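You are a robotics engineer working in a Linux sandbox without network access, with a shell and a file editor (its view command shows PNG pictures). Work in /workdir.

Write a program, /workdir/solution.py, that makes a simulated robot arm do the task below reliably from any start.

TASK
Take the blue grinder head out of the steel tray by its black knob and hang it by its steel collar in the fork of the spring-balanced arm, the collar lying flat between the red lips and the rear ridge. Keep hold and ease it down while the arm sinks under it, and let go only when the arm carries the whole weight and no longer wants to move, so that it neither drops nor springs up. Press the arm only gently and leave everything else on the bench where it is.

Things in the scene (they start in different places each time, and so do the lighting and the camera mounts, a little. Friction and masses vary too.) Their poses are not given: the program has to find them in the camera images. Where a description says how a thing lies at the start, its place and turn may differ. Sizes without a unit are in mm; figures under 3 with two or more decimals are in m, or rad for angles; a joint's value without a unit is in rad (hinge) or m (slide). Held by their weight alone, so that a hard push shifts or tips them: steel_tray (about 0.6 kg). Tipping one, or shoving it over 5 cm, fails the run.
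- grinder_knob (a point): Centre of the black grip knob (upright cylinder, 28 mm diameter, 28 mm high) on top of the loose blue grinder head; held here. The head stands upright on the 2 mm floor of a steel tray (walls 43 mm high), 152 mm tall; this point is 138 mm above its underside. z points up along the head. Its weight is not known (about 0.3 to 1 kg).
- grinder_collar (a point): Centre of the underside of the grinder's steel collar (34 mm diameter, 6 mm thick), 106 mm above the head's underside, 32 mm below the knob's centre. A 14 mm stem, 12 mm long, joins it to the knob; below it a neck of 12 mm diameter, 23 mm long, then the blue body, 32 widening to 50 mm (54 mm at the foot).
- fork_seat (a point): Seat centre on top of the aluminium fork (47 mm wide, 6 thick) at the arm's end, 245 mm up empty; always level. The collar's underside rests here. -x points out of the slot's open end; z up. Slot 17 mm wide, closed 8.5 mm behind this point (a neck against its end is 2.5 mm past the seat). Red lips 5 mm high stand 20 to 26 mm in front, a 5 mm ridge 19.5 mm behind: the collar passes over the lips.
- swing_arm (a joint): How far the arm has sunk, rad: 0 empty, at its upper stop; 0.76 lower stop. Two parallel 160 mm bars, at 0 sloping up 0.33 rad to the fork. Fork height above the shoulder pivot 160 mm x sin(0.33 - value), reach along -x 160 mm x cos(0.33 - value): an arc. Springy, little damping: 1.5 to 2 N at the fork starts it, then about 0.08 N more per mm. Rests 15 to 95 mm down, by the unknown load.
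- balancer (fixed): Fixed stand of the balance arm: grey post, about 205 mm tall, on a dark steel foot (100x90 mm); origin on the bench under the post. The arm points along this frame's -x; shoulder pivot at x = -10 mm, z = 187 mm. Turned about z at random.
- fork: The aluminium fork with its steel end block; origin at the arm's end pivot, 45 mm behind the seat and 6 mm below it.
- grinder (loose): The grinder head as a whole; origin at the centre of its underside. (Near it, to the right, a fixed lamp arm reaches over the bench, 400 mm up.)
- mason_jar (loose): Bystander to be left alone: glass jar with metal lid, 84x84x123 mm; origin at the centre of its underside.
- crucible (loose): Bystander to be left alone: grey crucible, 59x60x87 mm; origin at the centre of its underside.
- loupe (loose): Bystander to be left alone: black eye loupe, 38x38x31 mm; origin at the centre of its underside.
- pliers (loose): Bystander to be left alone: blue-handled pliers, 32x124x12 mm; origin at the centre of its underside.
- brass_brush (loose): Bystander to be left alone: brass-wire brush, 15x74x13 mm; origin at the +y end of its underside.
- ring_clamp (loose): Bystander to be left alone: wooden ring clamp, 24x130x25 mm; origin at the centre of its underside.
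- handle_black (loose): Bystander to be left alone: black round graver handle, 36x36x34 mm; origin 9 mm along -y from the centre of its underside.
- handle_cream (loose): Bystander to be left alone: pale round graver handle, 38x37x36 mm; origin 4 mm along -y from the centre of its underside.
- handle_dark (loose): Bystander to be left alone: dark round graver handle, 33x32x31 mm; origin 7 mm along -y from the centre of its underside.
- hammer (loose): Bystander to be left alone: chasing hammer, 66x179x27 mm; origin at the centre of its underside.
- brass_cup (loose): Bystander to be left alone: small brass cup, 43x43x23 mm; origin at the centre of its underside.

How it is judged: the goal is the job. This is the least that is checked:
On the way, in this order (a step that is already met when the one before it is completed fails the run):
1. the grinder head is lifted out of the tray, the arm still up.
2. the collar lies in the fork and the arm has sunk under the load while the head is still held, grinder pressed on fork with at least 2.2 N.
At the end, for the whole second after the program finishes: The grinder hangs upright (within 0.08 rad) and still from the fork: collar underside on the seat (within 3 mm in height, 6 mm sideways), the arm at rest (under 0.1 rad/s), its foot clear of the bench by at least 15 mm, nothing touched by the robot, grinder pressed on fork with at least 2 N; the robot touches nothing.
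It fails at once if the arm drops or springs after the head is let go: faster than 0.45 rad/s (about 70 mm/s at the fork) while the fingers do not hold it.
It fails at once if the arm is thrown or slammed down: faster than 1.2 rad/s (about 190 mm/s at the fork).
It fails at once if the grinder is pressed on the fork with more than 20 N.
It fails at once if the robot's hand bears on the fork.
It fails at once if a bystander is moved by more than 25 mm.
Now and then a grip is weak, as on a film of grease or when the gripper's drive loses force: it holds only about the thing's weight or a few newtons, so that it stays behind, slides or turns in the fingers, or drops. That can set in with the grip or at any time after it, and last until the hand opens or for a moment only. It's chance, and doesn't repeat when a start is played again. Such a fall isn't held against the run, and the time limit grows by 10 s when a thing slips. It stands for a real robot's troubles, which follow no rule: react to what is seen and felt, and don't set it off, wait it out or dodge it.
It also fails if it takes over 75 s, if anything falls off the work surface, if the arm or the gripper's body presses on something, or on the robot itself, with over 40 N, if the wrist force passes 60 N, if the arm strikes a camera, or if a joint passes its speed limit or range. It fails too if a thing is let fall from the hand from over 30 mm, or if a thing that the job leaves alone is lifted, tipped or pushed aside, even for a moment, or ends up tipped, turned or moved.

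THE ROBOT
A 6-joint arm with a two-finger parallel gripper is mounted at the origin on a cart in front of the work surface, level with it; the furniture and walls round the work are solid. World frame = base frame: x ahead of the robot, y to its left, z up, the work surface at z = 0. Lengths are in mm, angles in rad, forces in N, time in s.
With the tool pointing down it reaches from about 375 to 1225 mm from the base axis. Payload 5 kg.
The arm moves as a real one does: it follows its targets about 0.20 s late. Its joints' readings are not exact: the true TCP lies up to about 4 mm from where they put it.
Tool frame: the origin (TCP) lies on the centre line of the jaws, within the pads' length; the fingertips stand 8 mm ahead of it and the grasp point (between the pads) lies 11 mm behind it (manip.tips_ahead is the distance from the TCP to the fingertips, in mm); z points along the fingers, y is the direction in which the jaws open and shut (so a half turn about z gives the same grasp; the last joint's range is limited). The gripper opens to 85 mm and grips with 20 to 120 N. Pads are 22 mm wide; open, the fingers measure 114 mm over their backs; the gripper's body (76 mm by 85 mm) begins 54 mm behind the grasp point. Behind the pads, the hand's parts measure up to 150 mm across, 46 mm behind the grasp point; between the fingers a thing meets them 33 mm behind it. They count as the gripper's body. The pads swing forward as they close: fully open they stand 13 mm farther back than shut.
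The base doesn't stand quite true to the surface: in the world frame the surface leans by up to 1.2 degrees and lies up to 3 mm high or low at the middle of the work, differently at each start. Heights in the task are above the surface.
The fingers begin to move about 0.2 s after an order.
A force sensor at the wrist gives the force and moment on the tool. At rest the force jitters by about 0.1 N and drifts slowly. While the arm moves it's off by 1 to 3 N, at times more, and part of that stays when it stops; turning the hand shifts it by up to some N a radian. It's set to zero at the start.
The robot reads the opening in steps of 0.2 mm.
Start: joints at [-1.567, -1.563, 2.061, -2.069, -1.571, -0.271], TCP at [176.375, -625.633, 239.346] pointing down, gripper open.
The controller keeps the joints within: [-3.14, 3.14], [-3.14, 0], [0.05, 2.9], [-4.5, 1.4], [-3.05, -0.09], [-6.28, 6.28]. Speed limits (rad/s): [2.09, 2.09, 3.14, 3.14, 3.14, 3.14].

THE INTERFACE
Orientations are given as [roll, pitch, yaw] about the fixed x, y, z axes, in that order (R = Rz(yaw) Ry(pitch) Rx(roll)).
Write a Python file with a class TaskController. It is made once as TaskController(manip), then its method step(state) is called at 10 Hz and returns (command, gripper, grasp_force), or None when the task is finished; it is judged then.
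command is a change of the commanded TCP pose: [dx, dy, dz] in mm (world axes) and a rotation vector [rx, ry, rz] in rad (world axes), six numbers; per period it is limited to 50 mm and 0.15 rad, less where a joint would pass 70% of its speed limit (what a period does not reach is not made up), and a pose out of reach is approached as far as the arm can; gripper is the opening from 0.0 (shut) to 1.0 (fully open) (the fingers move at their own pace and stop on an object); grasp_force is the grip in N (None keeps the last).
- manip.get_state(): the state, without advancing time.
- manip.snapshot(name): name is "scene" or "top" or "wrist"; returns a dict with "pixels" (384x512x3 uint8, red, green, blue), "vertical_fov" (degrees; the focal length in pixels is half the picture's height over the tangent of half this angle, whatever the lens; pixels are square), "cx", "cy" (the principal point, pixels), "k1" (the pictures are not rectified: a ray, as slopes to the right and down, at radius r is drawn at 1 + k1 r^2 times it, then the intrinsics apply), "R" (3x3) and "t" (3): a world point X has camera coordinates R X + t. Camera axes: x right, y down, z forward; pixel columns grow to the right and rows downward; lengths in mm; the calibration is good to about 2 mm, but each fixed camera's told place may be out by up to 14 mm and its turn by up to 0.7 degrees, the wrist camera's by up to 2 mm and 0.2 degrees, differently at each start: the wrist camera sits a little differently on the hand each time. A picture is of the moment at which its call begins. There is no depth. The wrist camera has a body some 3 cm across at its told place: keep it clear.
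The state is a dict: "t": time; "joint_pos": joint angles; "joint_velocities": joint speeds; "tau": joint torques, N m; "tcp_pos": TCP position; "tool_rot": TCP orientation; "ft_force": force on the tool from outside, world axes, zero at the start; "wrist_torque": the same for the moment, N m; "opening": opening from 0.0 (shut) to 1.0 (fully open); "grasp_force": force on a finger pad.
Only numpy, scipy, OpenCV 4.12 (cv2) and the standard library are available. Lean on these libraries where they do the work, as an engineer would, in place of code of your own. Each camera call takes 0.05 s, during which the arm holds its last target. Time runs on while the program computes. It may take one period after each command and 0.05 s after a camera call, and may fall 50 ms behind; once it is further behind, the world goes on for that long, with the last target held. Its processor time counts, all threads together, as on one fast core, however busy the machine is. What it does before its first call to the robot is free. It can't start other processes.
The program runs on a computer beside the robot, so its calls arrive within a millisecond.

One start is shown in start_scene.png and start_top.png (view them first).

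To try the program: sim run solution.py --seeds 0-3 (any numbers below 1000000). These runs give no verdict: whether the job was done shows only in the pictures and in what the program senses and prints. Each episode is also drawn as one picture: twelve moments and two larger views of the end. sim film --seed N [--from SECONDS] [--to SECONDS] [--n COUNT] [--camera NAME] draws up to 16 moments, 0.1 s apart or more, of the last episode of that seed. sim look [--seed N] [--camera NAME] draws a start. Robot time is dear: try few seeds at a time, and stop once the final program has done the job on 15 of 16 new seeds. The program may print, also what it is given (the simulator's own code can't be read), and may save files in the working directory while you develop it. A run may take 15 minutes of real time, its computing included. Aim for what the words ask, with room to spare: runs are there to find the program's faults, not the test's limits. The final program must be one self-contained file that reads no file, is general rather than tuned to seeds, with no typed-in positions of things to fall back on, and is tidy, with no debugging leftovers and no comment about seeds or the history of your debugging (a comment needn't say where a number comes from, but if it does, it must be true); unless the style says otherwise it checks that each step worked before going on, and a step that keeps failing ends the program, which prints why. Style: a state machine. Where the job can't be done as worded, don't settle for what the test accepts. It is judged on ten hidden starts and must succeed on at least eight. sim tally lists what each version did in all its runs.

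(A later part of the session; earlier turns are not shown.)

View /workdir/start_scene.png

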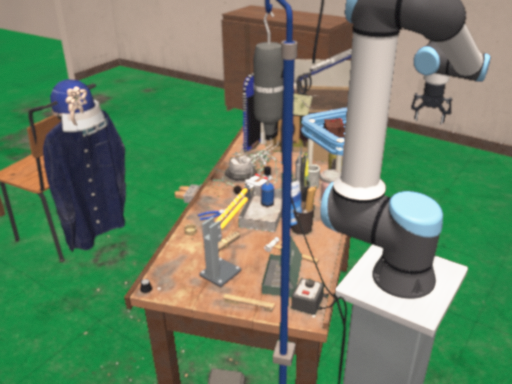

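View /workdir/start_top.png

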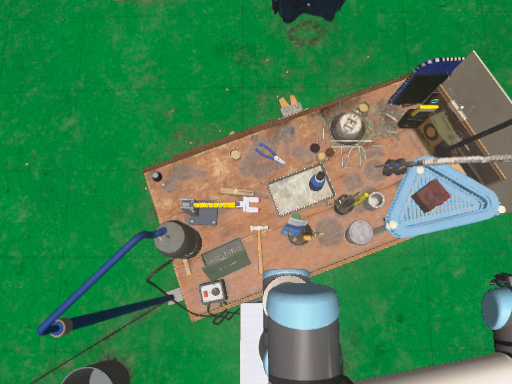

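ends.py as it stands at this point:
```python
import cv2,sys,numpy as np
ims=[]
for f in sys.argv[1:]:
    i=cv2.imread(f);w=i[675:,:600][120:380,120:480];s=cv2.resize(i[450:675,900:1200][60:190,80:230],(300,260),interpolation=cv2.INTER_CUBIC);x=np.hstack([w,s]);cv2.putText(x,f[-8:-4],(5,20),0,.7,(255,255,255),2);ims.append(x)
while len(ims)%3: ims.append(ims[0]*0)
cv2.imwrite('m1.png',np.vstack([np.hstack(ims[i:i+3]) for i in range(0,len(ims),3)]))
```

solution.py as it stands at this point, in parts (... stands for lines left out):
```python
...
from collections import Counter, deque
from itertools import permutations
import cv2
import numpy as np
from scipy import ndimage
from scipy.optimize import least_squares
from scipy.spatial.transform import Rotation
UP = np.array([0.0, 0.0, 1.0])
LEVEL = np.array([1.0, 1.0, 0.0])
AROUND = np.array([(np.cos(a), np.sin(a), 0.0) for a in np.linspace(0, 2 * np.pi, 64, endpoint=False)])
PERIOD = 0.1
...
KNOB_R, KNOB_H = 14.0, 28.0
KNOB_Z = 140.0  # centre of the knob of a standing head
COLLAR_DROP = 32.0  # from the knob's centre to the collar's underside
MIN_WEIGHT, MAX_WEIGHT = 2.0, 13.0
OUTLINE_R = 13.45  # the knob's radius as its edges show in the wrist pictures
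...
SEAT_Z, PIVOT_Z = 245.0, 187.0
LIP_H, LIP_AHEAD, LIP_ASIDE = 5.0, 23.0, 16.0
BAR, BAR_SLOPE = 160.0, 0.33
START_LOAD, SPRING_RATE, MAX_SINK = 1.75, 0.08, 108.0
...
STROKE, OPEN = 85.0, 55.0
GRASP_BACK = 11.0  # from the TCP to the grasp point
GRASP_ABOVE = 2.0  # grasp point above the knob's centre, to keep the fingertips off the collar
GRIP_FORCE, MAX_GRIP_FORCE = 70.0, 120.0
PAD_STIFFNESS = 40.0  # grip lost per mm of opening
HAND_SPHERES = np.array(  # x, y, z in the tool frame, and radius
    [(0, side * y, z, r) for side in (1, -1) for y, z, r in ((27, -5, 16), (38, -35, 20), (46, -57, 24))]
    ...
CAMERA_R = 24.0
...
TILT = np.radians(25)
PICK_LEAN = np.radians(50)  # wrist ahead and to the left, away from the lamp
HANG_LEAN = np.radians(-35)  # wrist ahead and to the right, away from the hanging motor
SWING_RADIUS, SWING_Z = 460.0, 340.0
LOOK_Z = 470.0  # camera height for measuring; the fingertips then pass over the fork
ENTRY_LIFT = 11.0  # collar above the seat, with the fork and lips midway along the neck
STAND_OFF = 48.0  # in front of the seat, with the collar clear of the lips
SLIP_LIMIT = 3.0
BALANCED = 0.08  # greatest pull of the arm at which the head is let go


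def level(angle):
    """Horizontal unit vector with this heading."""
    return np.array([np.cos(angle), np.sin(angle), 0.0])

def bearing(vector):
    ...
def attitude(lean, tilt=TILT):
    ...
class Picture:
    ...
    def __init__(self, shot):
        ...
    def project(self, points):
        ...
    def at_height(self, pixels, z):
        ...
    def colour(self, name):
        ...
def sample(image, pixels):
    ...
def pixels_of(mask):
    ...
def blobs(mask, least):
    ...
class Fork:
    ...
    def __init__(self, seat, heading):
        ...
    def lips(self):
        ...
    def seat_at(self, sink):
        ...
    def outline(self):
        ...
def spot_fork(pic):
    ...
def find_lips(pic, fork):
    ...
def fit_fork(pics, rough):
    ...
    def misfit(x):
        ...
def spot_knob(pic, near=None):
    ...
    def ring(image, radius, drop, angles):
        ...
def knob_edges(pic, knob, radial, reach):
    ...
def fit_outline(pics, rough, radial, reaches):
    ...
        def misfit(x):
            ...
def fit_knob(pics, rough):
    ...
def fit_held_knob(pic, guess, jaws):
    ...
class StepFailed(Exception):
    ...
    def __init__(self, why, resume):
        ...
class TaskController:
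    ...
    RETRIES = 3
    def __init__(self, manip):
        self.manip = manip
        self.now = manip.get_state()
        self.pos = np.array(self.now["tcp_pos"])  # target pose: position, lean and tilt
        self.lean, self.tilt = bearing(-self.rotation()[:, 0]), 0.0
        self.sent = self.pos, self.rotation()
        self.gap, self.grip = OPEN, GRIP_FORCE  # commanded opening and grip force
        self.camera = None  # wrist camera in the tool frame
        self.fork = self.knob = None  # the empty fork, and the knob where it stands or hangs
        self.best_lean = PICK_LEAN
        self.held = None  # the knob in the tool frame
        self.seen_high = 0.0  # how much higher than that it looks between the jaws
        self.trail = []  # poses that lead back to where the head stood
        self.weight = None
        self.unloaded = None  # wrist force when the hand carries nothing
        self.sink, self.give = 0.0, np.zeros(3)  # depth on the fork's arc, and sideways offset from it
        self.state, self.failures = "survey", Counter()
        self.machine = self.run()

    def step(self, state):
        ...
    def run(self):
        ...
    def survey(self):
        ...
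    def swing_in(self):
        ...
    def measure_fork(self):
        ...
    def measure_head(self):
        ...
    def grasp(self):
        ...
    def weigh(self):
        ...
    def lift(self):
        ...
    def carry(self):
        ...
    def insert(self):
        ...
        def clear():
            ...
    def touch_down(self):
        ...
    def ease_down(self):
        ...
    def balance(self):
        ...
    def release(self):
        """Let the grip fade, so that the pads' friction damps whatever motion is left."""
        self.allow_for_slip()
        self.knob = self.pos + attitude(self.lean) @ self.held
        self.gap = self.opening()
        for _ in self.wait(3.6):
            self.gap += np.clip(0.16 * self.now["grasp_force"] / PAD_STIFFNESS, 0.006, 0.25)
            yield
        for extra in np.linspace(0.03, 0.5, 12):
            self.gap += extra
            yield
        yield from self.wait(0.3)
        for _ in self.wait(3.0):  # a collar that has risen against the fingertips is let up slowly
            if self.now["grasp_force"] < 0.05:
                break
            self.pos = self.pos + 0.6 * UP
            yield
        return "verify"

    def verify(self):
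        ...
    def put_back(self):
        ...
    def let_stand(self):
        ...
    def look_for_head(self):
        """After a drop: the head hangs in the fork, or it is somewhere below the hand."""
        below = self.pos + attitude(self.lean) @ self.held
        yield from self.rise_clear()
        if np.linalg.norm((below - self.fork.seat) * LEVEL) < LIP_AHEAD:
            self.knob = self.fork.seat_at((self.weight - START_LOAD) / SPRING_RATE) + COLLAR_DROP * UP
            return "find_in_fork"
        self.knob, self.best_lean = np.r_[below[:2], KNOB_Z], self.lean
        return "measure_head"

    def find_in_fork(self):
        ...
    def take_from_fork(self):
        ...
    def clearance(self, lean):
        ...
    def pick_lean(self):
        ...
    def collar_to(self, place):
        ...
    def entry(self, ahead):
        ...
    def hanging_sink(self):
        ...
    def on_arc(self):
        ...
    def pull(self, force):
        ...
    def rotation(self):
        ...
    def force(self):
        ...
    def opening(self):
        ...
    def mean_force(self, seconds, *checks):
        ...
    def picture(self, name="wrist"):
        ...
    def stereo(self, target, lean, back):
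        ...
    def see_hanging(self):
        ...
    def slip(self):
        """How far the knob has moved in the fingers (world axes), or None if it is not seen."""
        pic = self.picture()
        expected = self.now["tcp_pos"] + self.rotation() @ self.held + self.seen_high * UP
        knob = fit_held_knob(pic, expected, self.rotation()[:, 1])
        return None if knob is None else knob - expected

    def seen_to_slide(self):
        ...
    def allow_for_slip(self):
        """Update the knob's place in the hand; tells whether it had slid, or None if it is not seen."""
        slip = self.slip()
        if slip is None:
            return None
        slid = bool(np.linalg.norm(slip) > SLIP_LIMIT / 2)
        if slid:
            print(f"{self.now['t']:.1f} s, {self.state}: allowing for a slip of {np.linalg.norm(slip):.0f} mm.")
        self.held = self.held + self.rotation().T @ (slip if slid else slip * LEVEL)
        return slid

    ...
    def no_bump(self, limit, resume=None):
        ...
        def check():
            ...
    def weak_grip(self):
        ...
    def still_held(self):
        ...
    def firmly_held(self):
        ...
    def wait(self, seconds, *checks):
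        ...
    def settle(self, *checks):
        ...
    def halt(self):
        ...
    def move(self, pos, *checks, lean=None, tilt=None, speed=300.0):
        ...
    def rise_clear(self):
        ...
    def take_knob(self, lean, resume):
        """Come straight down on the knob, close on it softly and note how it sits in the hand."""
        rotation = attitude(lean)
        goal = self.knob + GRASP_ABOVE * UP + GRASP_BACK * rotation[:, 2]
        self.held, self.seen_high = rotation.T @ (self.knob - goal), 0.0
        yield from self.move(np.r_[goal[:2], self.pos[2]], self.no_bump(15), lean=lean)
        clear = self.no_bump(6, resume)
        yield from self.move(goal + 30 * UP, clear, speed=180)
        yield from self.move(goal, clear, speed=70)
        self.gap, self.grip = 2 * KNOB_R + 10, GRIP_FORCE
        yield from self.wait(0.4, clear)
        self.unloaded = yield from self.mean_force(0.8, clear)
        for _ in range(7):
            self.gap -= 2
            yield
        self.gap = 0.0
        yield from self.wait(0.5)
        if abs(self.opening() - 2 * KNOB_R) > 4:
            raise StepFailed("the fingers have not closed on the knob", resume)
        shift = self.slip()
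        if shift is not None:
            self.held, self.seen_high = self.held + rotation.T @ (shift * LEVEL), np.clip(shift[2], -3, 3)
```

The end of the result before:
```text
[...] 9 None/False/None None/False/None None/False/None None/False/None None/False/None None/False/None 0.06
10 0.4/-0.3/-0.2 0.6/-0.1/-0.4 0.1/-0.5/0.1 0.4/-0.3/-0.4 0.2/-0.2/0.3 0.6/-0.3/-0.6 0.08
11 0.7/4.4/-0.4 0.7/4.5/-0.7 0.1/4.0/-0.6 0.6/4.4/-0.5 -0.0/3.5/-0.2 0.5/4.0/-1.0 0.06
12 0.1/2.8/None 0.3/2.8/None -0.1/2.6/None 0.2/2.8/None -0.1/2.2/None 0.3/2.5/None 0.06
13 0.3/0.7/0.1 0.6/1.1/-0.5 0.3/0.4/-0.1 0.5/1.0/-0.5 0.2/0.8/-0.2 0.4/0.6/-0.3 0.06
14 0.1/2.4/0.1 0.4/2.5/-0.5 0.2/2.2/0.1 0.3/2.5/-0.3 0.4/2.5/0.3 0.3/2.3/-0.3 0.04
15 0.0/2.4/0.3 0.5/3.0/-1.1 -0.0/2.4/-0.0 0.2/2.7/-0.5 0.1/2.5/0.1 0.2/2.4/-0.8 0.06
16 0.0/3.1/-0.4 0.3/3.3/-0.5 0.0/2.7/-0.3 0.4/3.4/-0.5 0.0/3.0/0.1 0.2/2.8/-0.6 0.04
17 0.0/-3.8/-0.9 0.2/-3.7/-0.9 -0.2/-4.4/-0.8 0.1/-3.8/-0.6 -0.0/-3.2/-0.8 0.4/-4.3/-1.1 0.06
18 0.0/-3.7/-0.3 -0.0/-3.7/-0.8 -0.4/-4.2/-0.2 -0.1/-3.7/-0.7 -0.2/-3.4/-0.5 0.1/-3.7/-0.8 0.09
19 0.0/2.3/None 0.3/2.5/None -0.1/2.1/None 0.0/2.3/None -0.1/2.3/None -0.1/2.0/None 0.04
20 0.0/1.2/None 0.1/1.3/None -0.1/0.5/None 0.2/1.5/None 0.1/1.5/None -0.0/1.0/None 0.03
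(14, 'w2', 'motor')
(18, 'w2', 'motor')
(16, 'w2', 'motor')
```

```bash
cd /workdir; python3 - <<'E'
s=open('solution.py').read()
def rep(a,b):
    global s
    assert s.count(a)==1,(s.count(a),a);s=s.replace(a,b)
rep("        self.seen_high = 0.0  # how much higher than that it looks between the jaws\n","")
rep("        self.held, self.seen_high = rotation.T @ (self.knob - goal), 0.0\n","        self.held = rotation.T @ (self.knob - goal)\n")
rep(" @ self.held + self.seen_high * UP"," @ self.held")
rep("            self.held, self.seen_high = self.held + rotation.T @ (shift * LEVEL), np.clip(shift[2], -3, 3)\n","            self.held = self.held + rotation.T @ shift\n")
rep("(slip if slid else slip * LEVEL)","slip")
open('solution.py','w').write(s)
E
sed -n '255,520p' solution.py; sim run solution.py --seeds 1011;  sim run solution.py --seeds 48
```

```text
    """Fit the knob's centre to its edges; returns it and the rim points that agree with it."""
    knob = np.array(rough)
    for reach in reaches:
        edges = [knob_edges(pic, knob, radial, reach) for pic in pics]
        if min(len(rim) for rim, _, _ in edges) < 8:
            return knob, np.empty((0, 3))

        def misfit(x):
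            """x[3], kept small, is by how many pixels the outline is seen too small."""
            gaps = [((pic.project(x[:3] + rim) - found) * normal).sum(1) - x[3]
                    for pic, (rim, normal, found) in zip(pics, edges)]
            return np.concatenate(gaps + [x[3:]])

        fit = least_squares(misfit, [*knob, 0], loss="cauchy", f_scale=reach / 5, ftol=1e-4)
        knob = fit.x[:3]
    return knob, np.vstack([rim for rim, _, _ in edges])[abs(fit.fun[:-1]) < 0.9]


def fit_knob(pics, rough):
    """Triangulate the free knob; None unless most of its outline agrees."""
    knob, agreed = fit_outline(pics, rough, AROUND, (9, 5, 2.5))
    return knob if len(agreed) > 0.6 * len(AROUND) * len(pics) else None


def fit_held_knob(pic, guess, jaws):
    """The knob between the jaws, at the guess or slid down from it; None unless both free sides show."""
    radial = AROUND[abs(AROUND @ jaws) < 0.65]
    best, most = None, 0.45 * len(radial)
    for drop in (0, 8, 17, 28):
        knob, agreed = fit_outline([pic], guess - drop * UP, radial, (4.5, 2.5))
        one_side = (agreed @ np.cross(UP, jaws) > 0).sum()
        if len(agreed) > most and min(one_side, len(agreed) - one_side) >= 5:
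            best, most = knob, len(agreed)
        if most > 0.8 * len(radial):
            break
    return best


class StepFailed(Exception):
    """A state's check did not pass; `resume` names the state that deals with it (None: stop)."""

    def __init__(self, why, resume):
        super().__init__(why)
        self.resume = resume


class TaskController:
    """Each state is a generator: it yields once per period and returns the next state's name."""

    RETRIES = 3

    def __init__(self, manip):
        self.manip = manip
        self.now = manip.get_state()
        self.pos = np.array(self.now["tcp_pos"])  # target pose: position, lean and tilt
        self.lean, self.tilt = bearing(-self.rotation()[:, 0]), 0.0
        self.sent = self.pos, self.rotation()
        self.gap, self.grip = OPEN, GRIP_FORCE  # commanded opening and grip force
        self.camera = None  # wrist camera in the tool frame
        self.fork = self.knob = None  # the empty fork, and the knob where it stands or hangs
        self.best_lean = PICK_LEAN
        self.held = None  # the knob in the tool frame
        self.trail = []  # poses that lead back to where the head stood
        self.weight = None
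        self.unloaded = None  # wrist force when the hand carries nothing
        self.sink, self.give = 0.0, np.zeros(3)  # depth on the fork's arc, and sideways offset from it
        self.state, self.failures = "survey", Counter()
        self.machine = self.run()

    def step(self, state):
        self.now = state
        try:
            next(self.machine)
        except StopIteration:
            return None
        rotation = attitude(self.lean, self.tilt)
        turn = Rotation.from_matrix(rotation @ self.sent[1].T).as_rotvec()
        command = np.r_[self.pos - self.sent[0], turn]
        self.sent = self.pos, rotation
        return command, self.gap / STROKE, self.grip

    def run(self):
        while self.state != "done":
            try:
                self.state = yield from getattr(self, self.state)()
            except StepFailed as failure:
                yield from self.halt()
                self.failures[self.state] += 1
                if failure.resume is None or self.failures[self.state] > self.RETRIES:
                    print(f"Giving up in {self.state}: {failure}.")
                    return
                print(f"{self.now['t']:.1f} s, {self.state}: {failure}.")
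                self.state = failure.resume

    # States of the job.

    def survey(self):
        """Find the fork and the head roughly with the top camera."""
        yield
        self.camera = self.rotation().T @ (self.picture().eye - self.pos)
        top = self.picture("top")
        self.fork, self.knob = spot_fork(top), spot_knob(top)
        if self.fork is None or self.knob is None:
            raise StepFailed("the top camera does not show both the fork and the grinder head", "survey")
        return "swing_in"

    def swing_in(self):
        """Come round to the bench high up and close to the base, short of the lamp."""
        start, end = bearing(self.pos), bearing(self.knob)
        clear = self.no_bump(20)
        yield from self.move(np.r_[0.9 * self.pos[:2], SWING_Z], clear)
        for angle, lean in (((start + end) / 2, self.lean - 0.3), (end + 0.1, 0.5)):
            yield from self.move(SWING_RADIUS * level(angle) + SWING_Z * UP, clear, lean=lean, speed=350)
        return "measure_fork"

    def measure_fork(self):
        """Triangulate the fork; its shift from the top camera's estimate also corrects the knob."""
        pics = yield from self.stereo(self.fork.lips().mean(0), HANG_LEAN, 50)
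        fork = fit_fork(pics, self.fork)
        if fork is None or abs(fork.seat[2] - SEAT_Z) > 15:
            raise StepFailed("the fork's lips are not clearly seen", "measure_fork")
        self.knob = self.knob + (fork.seat - self.fork.seat) * LEVEL
        self.fork = fork
        return "measure_head"

    def measure_head(self):
        pics = yield from self.stereo(self.knob, self.pick_lean(), 25)
        for pic in pics:
            rough = spot_knob(pic, near=self.knob)
            if rough is None:
                continue
            self.knob, knob = rough, fit_knob(pics, rough)
            if knob is not None and abs(knob[2] - KNOB_Z) < 15:
                self.knob = knob
                return "grasp"
        raise StepFailed("no upright grinder head is seen", "measure_head")

    def grasp(self):
        lean = self.pick_lean()
        if self.clearance(lean) < 3:
            raise StepFailed("the fork leaves no room for the hand over the head", None)
        yield from self.take_knob(lean, "let_stand")
        self.trail = [(self.pos, self.lean)]
        return "weigh"

    def weigh(self):
        """Lift the head just off the floor, feel its weight and see that it has come along."""
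        yield from self.move(self.pos + 10 * UP, self.still_held, speed=40)
        yield from self.wait(0.4, self.still_held)
        self.weight = (self.unloaded - (yield from self.mean_force(0.8, self.still_held)))[2]
        if self.seen_to_slide() or not MIN_WEIGHT < self.weight < MAX_WEIGHT:
            raise StepFailed("the head has not come up firmly with the hand", "put_back")
        self.firmly_held()
        return "lift"

    def lift(self):
        top = np.r_[self.pos[:2], self.entry(STAND_OFF)[2]]
        yield from self.move(top, self.firmly_held, self.no_bump(12, "put_back"), speed=200)
        self.trail.append((self.pos, self.lean))
        if self.seen_to_slide():
            raise StepFailed("the head slides in the fingers", "put_back")
        return "carry"

    def carry(self):
        """Go to the front of the slot without crossing the fork; there, in free air, zero the force."""
        checks = self.firmly_held, self.no_bump(12, "put_back")
        stand_off = STAND_OFF + 12 * self.failures["carry"]
        short = (self.entry(stand_off) - self.pos) @ self.fork.out
        if short > 0:
            yield from self.move(self.pos + short * self.fork.out, *checks)
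            self.trail.append((self.pos, self.lean))
        yield from self.move(self.entry(stand_off), *checks, lean=HANG_LEAN, speed=220)
        self.trail.append((self.pos, self.lean))
        yield from self.settle(*checks)
        self.unloaded = (yield from self.mean_force(0.7, *checks)) + self.weight * UP
        for _ in range(3):
            slid = self.allow_for_slip()
            if slid is None:
                raise StepFailed("the knob is not seen between the fingers", "carry")
            if not slid:
                return "insert"
            yield from self.move(self.entry(stand_off), *checks)
        raise StepFailed("the head keeps sliding in the fingers", "put_back")

    def insert(self):
        """Slide the neck into the slot, with the collar above the lips."""
        before = self.force()

        def clear():
            if np.linalg.norm((self.force() - before) * LEVEL) > 5:
                raise StepFailed("the head bumps into the fork", "put_back")

        yield from self.move(self.entry(0), self.still_held, clear, speed=45)
        return "touch_down"

    def touch_down(self):
        """Lower the collar until the fork is felt, and check that this is at the height of the seat."""
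        self.sink, self.give = -ENTRY_LIFT, np.zeros(3)
        touching = []  # TCP heights since the fork was first felt
        while len(touching) < 2:
            if self.sink > 12:
                raise StepFailed("the collar does not meet the fork", "put_back")
            self.sink += 0.8
            self.pos = self.on_arc()
            yield from self.wait(PERIOD, self.still_held)
            on_fork = self.weight + (self.force() - self.unloaded)[2]
            touching = touching + [self.now["tcp_pos"][2]] if on_fork > 0.6 * START_LOAD else []
        slid = self.allow_for_slip()
        seated = self.collar_to(self.fork.seat)[2]
        if touching[0] > seated + 0.85 * LIP_H and slid is False:
            raise StepFailed("the collar has landed above the seat", "insert")
        self.sink = seated - self.pos[2]
        return "ease_down"

    def ease_down(self):
        """Follow the fork's arc down, yielding sideways, until the wrist feels next to no weight."""
        recent = deque(maxlen=4)
        while len(recent) < recent.maxlen or np.mean(recent) > 0.25:
            recent.append(self.pull(self.force()))
            push = (self.force() - self.unloaded) * LEVEL
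            if np.linalg.norm(push) > 10 or self.sink > MAX_SINK:
                raise StepFailed("the arm does not take the weight as it should", None)
            self.sink += PERIOD * np.clip(recent[-1] / SPRING_RATE, 2, 20)
            self.give = np.clip(self.give + 0.03 * push, -3, 3)
            self.pos = self.on_arc()
            yield from self.wait(PERIOD, self.still_held)
        return "balance"

    def balance(self):
        """At a standstill, correct the depth until the arm pulls neither up nor down."""
        for _ in range(4):
            yield from self.wait(0.3, self.still_held)
            pull = self.pull((yield from self.mean_force(0.8, self.still_held)))
            if abs(pull) < BALANCED:
                return "release"
            self.sink = np.clip(self.sink + np.clip(0.9 * pull / SPRING_RATE, -15, 15), -ENTRY_LIFT, MAX_SINK)
            yield from self.move(self.on_arc(), self.still_held, speed=15)
        raise StepFailed("the arm does not come to balance", "balance")

    def release(self):
        """Let the grip fade, so that the pads' friction damps whatever motion is left."""
        self.allow_for_slip()
        self.knob = self.pos + attitude(self.lean) @ self.held
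        self.gap = self.opening()
        for _ in self.wait(3.6):
            self.gap += np.clip(0.16 * self.now["grasp_force"] / PAD_STIFFNESS, 0.006, 0.25)
            yield
        for extra in np.linspace(0.03, 0.5, 12):
            self.gap += extra
            yield
        yield from self.wait(0.3)
        for _ in self.wait(3.0):  # a collar that has risen against the fingertips is let up slowly
            if self.now["grasp_force"] < 0.05:
                break
            self.pos = self.pos + 0.6 * UP
            yield
        return "verify"

    def verify(self):
        """See from above that the collar lies on the seat and that the arm stands still."""
        yield from self.rise_clear()
        let_go_at = self.knob[2]
        off = yield from self.see_hanging()
        if np.linalg.norm(off * LEVEL) > 4.5 or abs(off[2]) > 4:
            raise StepFailed("the collar is off the seat", "take_from_fork")
        print(f"The head ({self.weight:.1f} N) hangs {self.hanging_sink():.0f} mm down, "
seed 1011: ran (42.25 s)
  peaks (forces smoothed over 0.04 s; joint_speed as a share of its limit): {'wrist_N': 5.44, 'joint_speed': 0.57}
  printed:
    22.6 s, carry: allowing for a slip of 2 mm.
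    The head (4.9 N) hangs 38 mm down, 0.2 mm from the seat's centre; it moved +1.9 mm in height when let go.
seed 1011 drawn, picture: /workdir/pics/film_39_1011.png
1 run
seed 48: ran (43.4 s)
  peaks (forces smoothed over 0.04 s; joint_speed as a share of its limit): {'wrist_N': 6.06, 'joint_speed': 0.58}
  printed:
    The head (5.4 N) hangs 46 mm down, 1.0 mm from the seat's centre; it moved +3.1 mm in height when let go.
seed 48 drawn, picture: /workdir/pics/film_40_48.png
1 run
```

```bash
cd /workdir; python3 - <<'E'
s=open('solution.py').read()
def rep(a,b):
    global s
    assert s.count(a)==1,(s.count(a),a);s=s.replace(a,b)
rep('''        self.unloaded = (yield from self.mean_force(0.7, *checks)) + self.weight * UP
''','''        unloaded = (yield from self.mean_force(0.7, *checks)) + self.weight * UP
        if abs(unloaded[2] - self.unloaded[2]) < 0.4:  # no real shift since the grasp: use both readings
            unloaded[2] = (unloaded[2] + self.unloaded[2]) / 2
        self.unloaded = unloaded
''')
rep("BALANCED = 0.08 ","BALANCED = 0.06 ")
open('solution.py','w').write(s)
E
md5sum solution.py; sim run solution.py --seeds 2000-2007
```

```text
01b44452b0ae28d5701b6ce1ea956088  solution.py
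seed 2000: ran (42.6 s)
  peaks (forces smoothed over 0.04 s; joint_speed as a share of its limit): {'wrist_N': 8.35, 'joint_speed': 0.58}
  printed:
    The head (7.7 N) hangs 73 mm down, 1.2 mm from the seat's centre; it moved -0.6 mm in height when let go.
seed 2001: ran (39.8 s)
  peaks (forces smoothed over 0.04 s; joint_speed as a share of its limit): {'wrist_N': 4.59, 'joint_speed': 0.56}
  printed:
    The head (4.0 N) hangs 27 mm down, 1.0 mm from the seat's centre; it moved -3.0 mm in height when let go.
seed 2002: ran (42.6 s)
  peaks (forces smoothed over 0.04 s; joint_speed as a share of its limit): {'wrist_N': 9.12, 'joint_speed': 0.58}
  printed:
    The head (8.5 N) hangs 81 mm down, 0.5 mm from the seat's centre; it moved -0.5 mm in height when let go.
seed 2003: ran (43.1 s)
  peaks (forces smoothed over 0.04 s; joint_speed as a share of its limit): {'wrist_N': 7.29, 'joint_speed': 0.56}
  printed:
    The head (6.6 N) hangs 62 mm down, 1.4 mm from the seat's centre; it moved -0.9 mm in height when let go.
seed 2004: ran (39.1 s)
  peaks (forces smoothed over 0.04 s; joint_speed as a share of its limit): {'wrist_N': 5.83, 'joint_speed': 0.58}
  printed:
    The head (5.2 N) hangs 43 mm down, 0.4 mm from the seat's centre; it moved -2.5 mm in height when let go.
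seed 2005: ran (42.4 s)
  peaks (forces smoothed over 0.04 s; joint_speed as a share of its limit): {'wrist_N': 5.06, 'joint_speed': 0.58}
  printed:
    The head (4.5 N) hangs 34 mm down, 0.9 mm from the seat's centre; it moved +1.7 mm in height when let go.
seed 2006: ran (42.9 s)
  peaks (forces smoothed over 0.04 s; joint_speed as a share of its limit): {'wrist_N': 9.75, 'joint_speed': 0.57}
  printed:
    The head (9.0 N) hangs 87 mm down, 0.7 mm from the seat's centre; it moved +1.3 mm in height when let go.
seed 2007: ran (41.5 s)
  peaks (forces smoothed over 0.04 s; joint_speed as a share of its limit): {'wrist_N': 4.9, 'joint_speed': 0.59}
  printed:
    The head (4.2 N) hangs 31 mm down, 0.6 mm from the seat's centre; it moved +0.8 mm in height when let go.
seed 2000 drawn, picture: /workdir/pics/film_48_2000.png
seed 2001 drawn, picture: /workdir/pics/film_48_2001.png
seed 2002 drawn, picture: /workdir/pics/film_48_2002.png
seed 2003 drawn, picture: /workdir/pics/film_48_2003.png
seed 2004 drawn, picture: /workdir/pics/film_48_2004.png
seed 2005 drawn, picture: /workdir/pics/film_48_2005.png
seed 2006 drawn, picture: /workdir/pics/film_48_2006.png
seed 2007 drawn, picture: /workdir/pics/film_48_2007.png
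8 run
```

```bash
cd /workdir; sim run solution.py --seeds 2008-2015 | grep -v drawn; python3 ends.py pics/film_*_20[01]?.png; sim tally; md5sum solution.py; grep -n "open(\|pickle\|seed\|DBG\|todo" solution.py
```

View /workdir/m1.png

```text
seed 2008: ran (42.2 s)
  peaks (forces smoothed over 0.04 s; joint_speed as a share of its limit): {'wrist_N': 5.26, 'joint_speed': 0.58}
  printed:
    The head (4.7 N) hangs 36 mm down, 0.2 mm from the seat's centre; it moved +2.7 mm in height when let go.
seed 2009: ran (42.7 s)
  peaks (forces smoothed over 0.04 s; joint_speed as a share of its limit): {'wrist_N': 6.39, 'joint_speed': 0.57}
  printed:
    The head (5.7 N) hangs 49 mm down, 0.6 mm from the seat's centre; it moved +0.4 mm in height when let go.
seed 2010: ran (44.0 s)
  peaks (forces smoothed over 0.04 s; joint_speed as a share of its limit): {'wrist_N': 9.53, 'joint_speed': 0.57}
  printed:
    The head (8.7 N) hangs 85 mm down, 1.3 mm from the seat's centre; it moved -0.2 mm in height when let go.
seed 2011: ran (43.7 s)
  peaks (forces smoothed over 0.04 s; joint_speed as a share of its limit): {'wrist_N': 6.96, 'joint_speed': 0.57}
  printed:
    The head (6.3 N) hangs 58 mm down, 0.3 mm from the seat's centre; it moved -1.4 mm in height when let go.
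seed 2012: ran (43.3 s)
  peaks (forces smoothed over 0.04 s; joint_speed as a share of its limit): {'wrist_N': 7.78, 'joint_speed': 0.56}
  printed:
    The head (7.2 N) hangs 67 mm down, 1.0 mm from the seat's centre; it moved +1.7 mm in height when let go.
seed 2013: ran (42.8 s)
  peaks (forces smoothed over 0.04 s; joint_speed as a share of its limit): {'wrist_N': 7.55, 'joint_speed': 0.59}
  printed:
    The head (6.9 N) hangs 64 mm down, 1.1 mm from the seat's centre; it moved +0.5 mm in height when let go.
seed 2014: ran (43.6 s)
  peaks (forces smoothed over 0.04 s; joint_speed as a share of its limit): {'wrist_N': 6.03, 'joint_speed': 0.58}
  printed:
    The head (5.4 N) hangs 46 mm down, 1.1 mm from the seat's centre; it moved +2.2 mm in height when let go.
seed 2015: ran (42.3 s)
  peaks (forces smoothed over 0.04 s; joint_speed as a share of its limit): {'wrist_N': 4.62, 'joint_speed': 0.56}
  printed:
    The head (4.2 N) hangs 28 mm down, 1.4 mm from the seat's centre; it moved +0.6 mm in height when let go.
8 run
versions 1-3: 3 runs
version 4, dev.py: 3 runs, on seeds 5,7,23; peak wrist force 8 N, highest fall 0 mm, largest shift of a thing to be left alone 0 mm
version 5, dev.py: 6 runs, on seeds 100-105; peak wrist force 7 N, highest fall 0 mm, largest shift of a thing to be left alone 0 mm
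version 6, dev.py: 4 runs, on seeds 104,106-108; peak wrist force 8 N, highest fall 0 mm, largest shift of a thing to be left alone 0 mm
version 7, devf.py: 1 runs, on seeds 106; peak wrist force 9 N, highest fall 0 mm, largest shift of a thing to be left alone 0 mm
version 8, devf.py: 1 runs, on seeds 108; peak wrist force 6 N, highest fall 3 mm, largest shift of a thing to be left alone 0 mm
version 9, dev.py: 1 runs, on seeds 210; peak wrist force 9 N, highest fall 0 mm, largest shift of a thing to be left alone 0 mm
version 10, devf.py: 1 runs, on seeds 109; peak wrist force 6 N, highest fall 22 mm, largest shift of a thing to be left alone 0 mm
version 11, devf.py: 1 runs, on seeds 110; peak wrist force 7 N, highest fall 85 mm, largest shift of a thing to be left alone 0 mm
version 12, solution.py: 16 runs, on seeds 1000-1015; peak wrist force 9 N, highest fall 1 mm, largest shift of a thing to be left alone 0 mm
version 13, dev.py: 1 runs, on seeds 1011; peak wrist force 4 N, highest fall 0 mm, largest shift of a thing to be left alone 0 mm
version 14, solution.py: 2 runs, on seeds 48,1011; peak wrist force 6 N, highest fall 0 mm, largest shift of a thing to be left alone 0 mm
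version 15, solution.py as it stands: 16 runs, on seeds 2000-2015; peak wrist force 10 N, highest fall 0 mm, largest shift of a thing to be left alone 0 mm
01b44452b0ae28d5701b6ce1ea956088  solution.py
```

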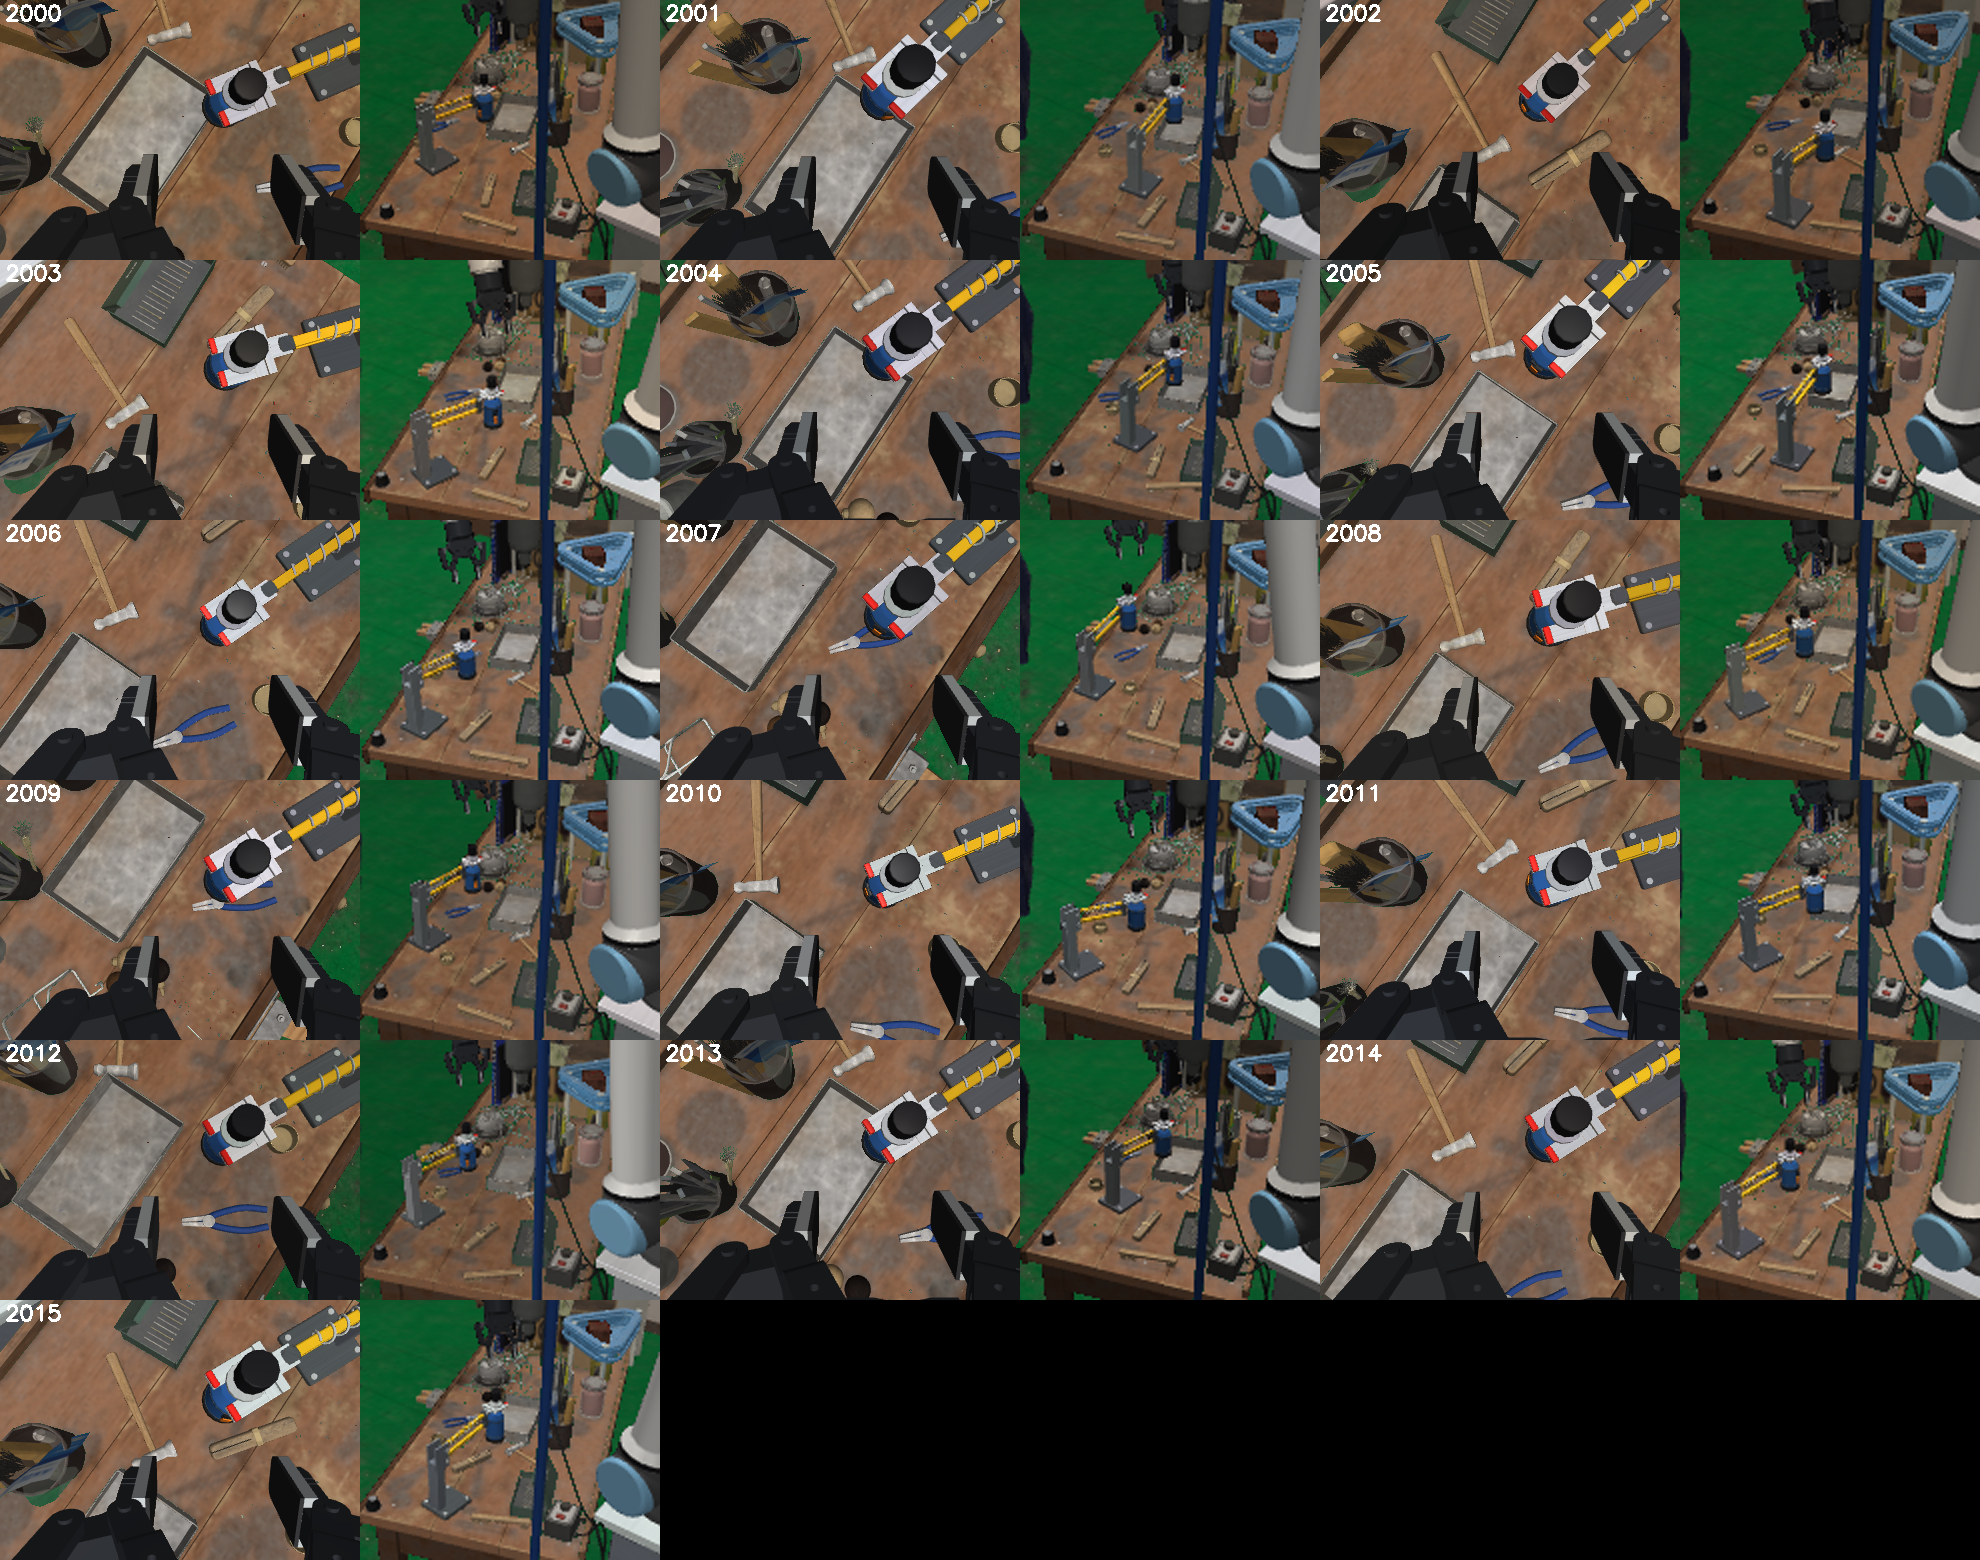

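```bash
cd /workdir; python3 - <<'E'
import ast,re,builtins,symtable
src=open('solution.py').read();t=ast.parse(src);import solution
c=[n for n in t.body if getattr(n,'name','')=='TaskController'][0]
at=[n for n in ast.walk(c) if isinstance(n,ast.Attribute) and getattr(n.value,'id','')=='self']
known={n.attr for n in at if isinstance(n.ctx,ast.Store)}|set(dir(solution.TaskController))
print('unknown attrs',{n.attr for n in at}-known)
print('unknown states',set(re.findall(r'(?:return|,) "([a-z_]+)"\)?\n',src))-known-{'done'})
def g(s): return {x.get_name() for x in s.get_symbols() if x.is_global()}.union(*map(g,s.get_children()))
print('unknown names',g(symtable.symtable(src,'s','exec'))-set(dir(solution))-set(dir(builtins)))
print('unused',[n for n in dir(solution)+list(known) if n[0]!='_' and len(re.findall(r'\b'+n+r'\b',src))<2])
E
md5sum solution.py
```

```text
unknown attrs set()
unknown states set()
unknown names {'side', 'a', 'z', 'y', 'r'}
unused ['TaskController']
01b44452b0ae28d5701b6ce1ea956088  solution.py
```

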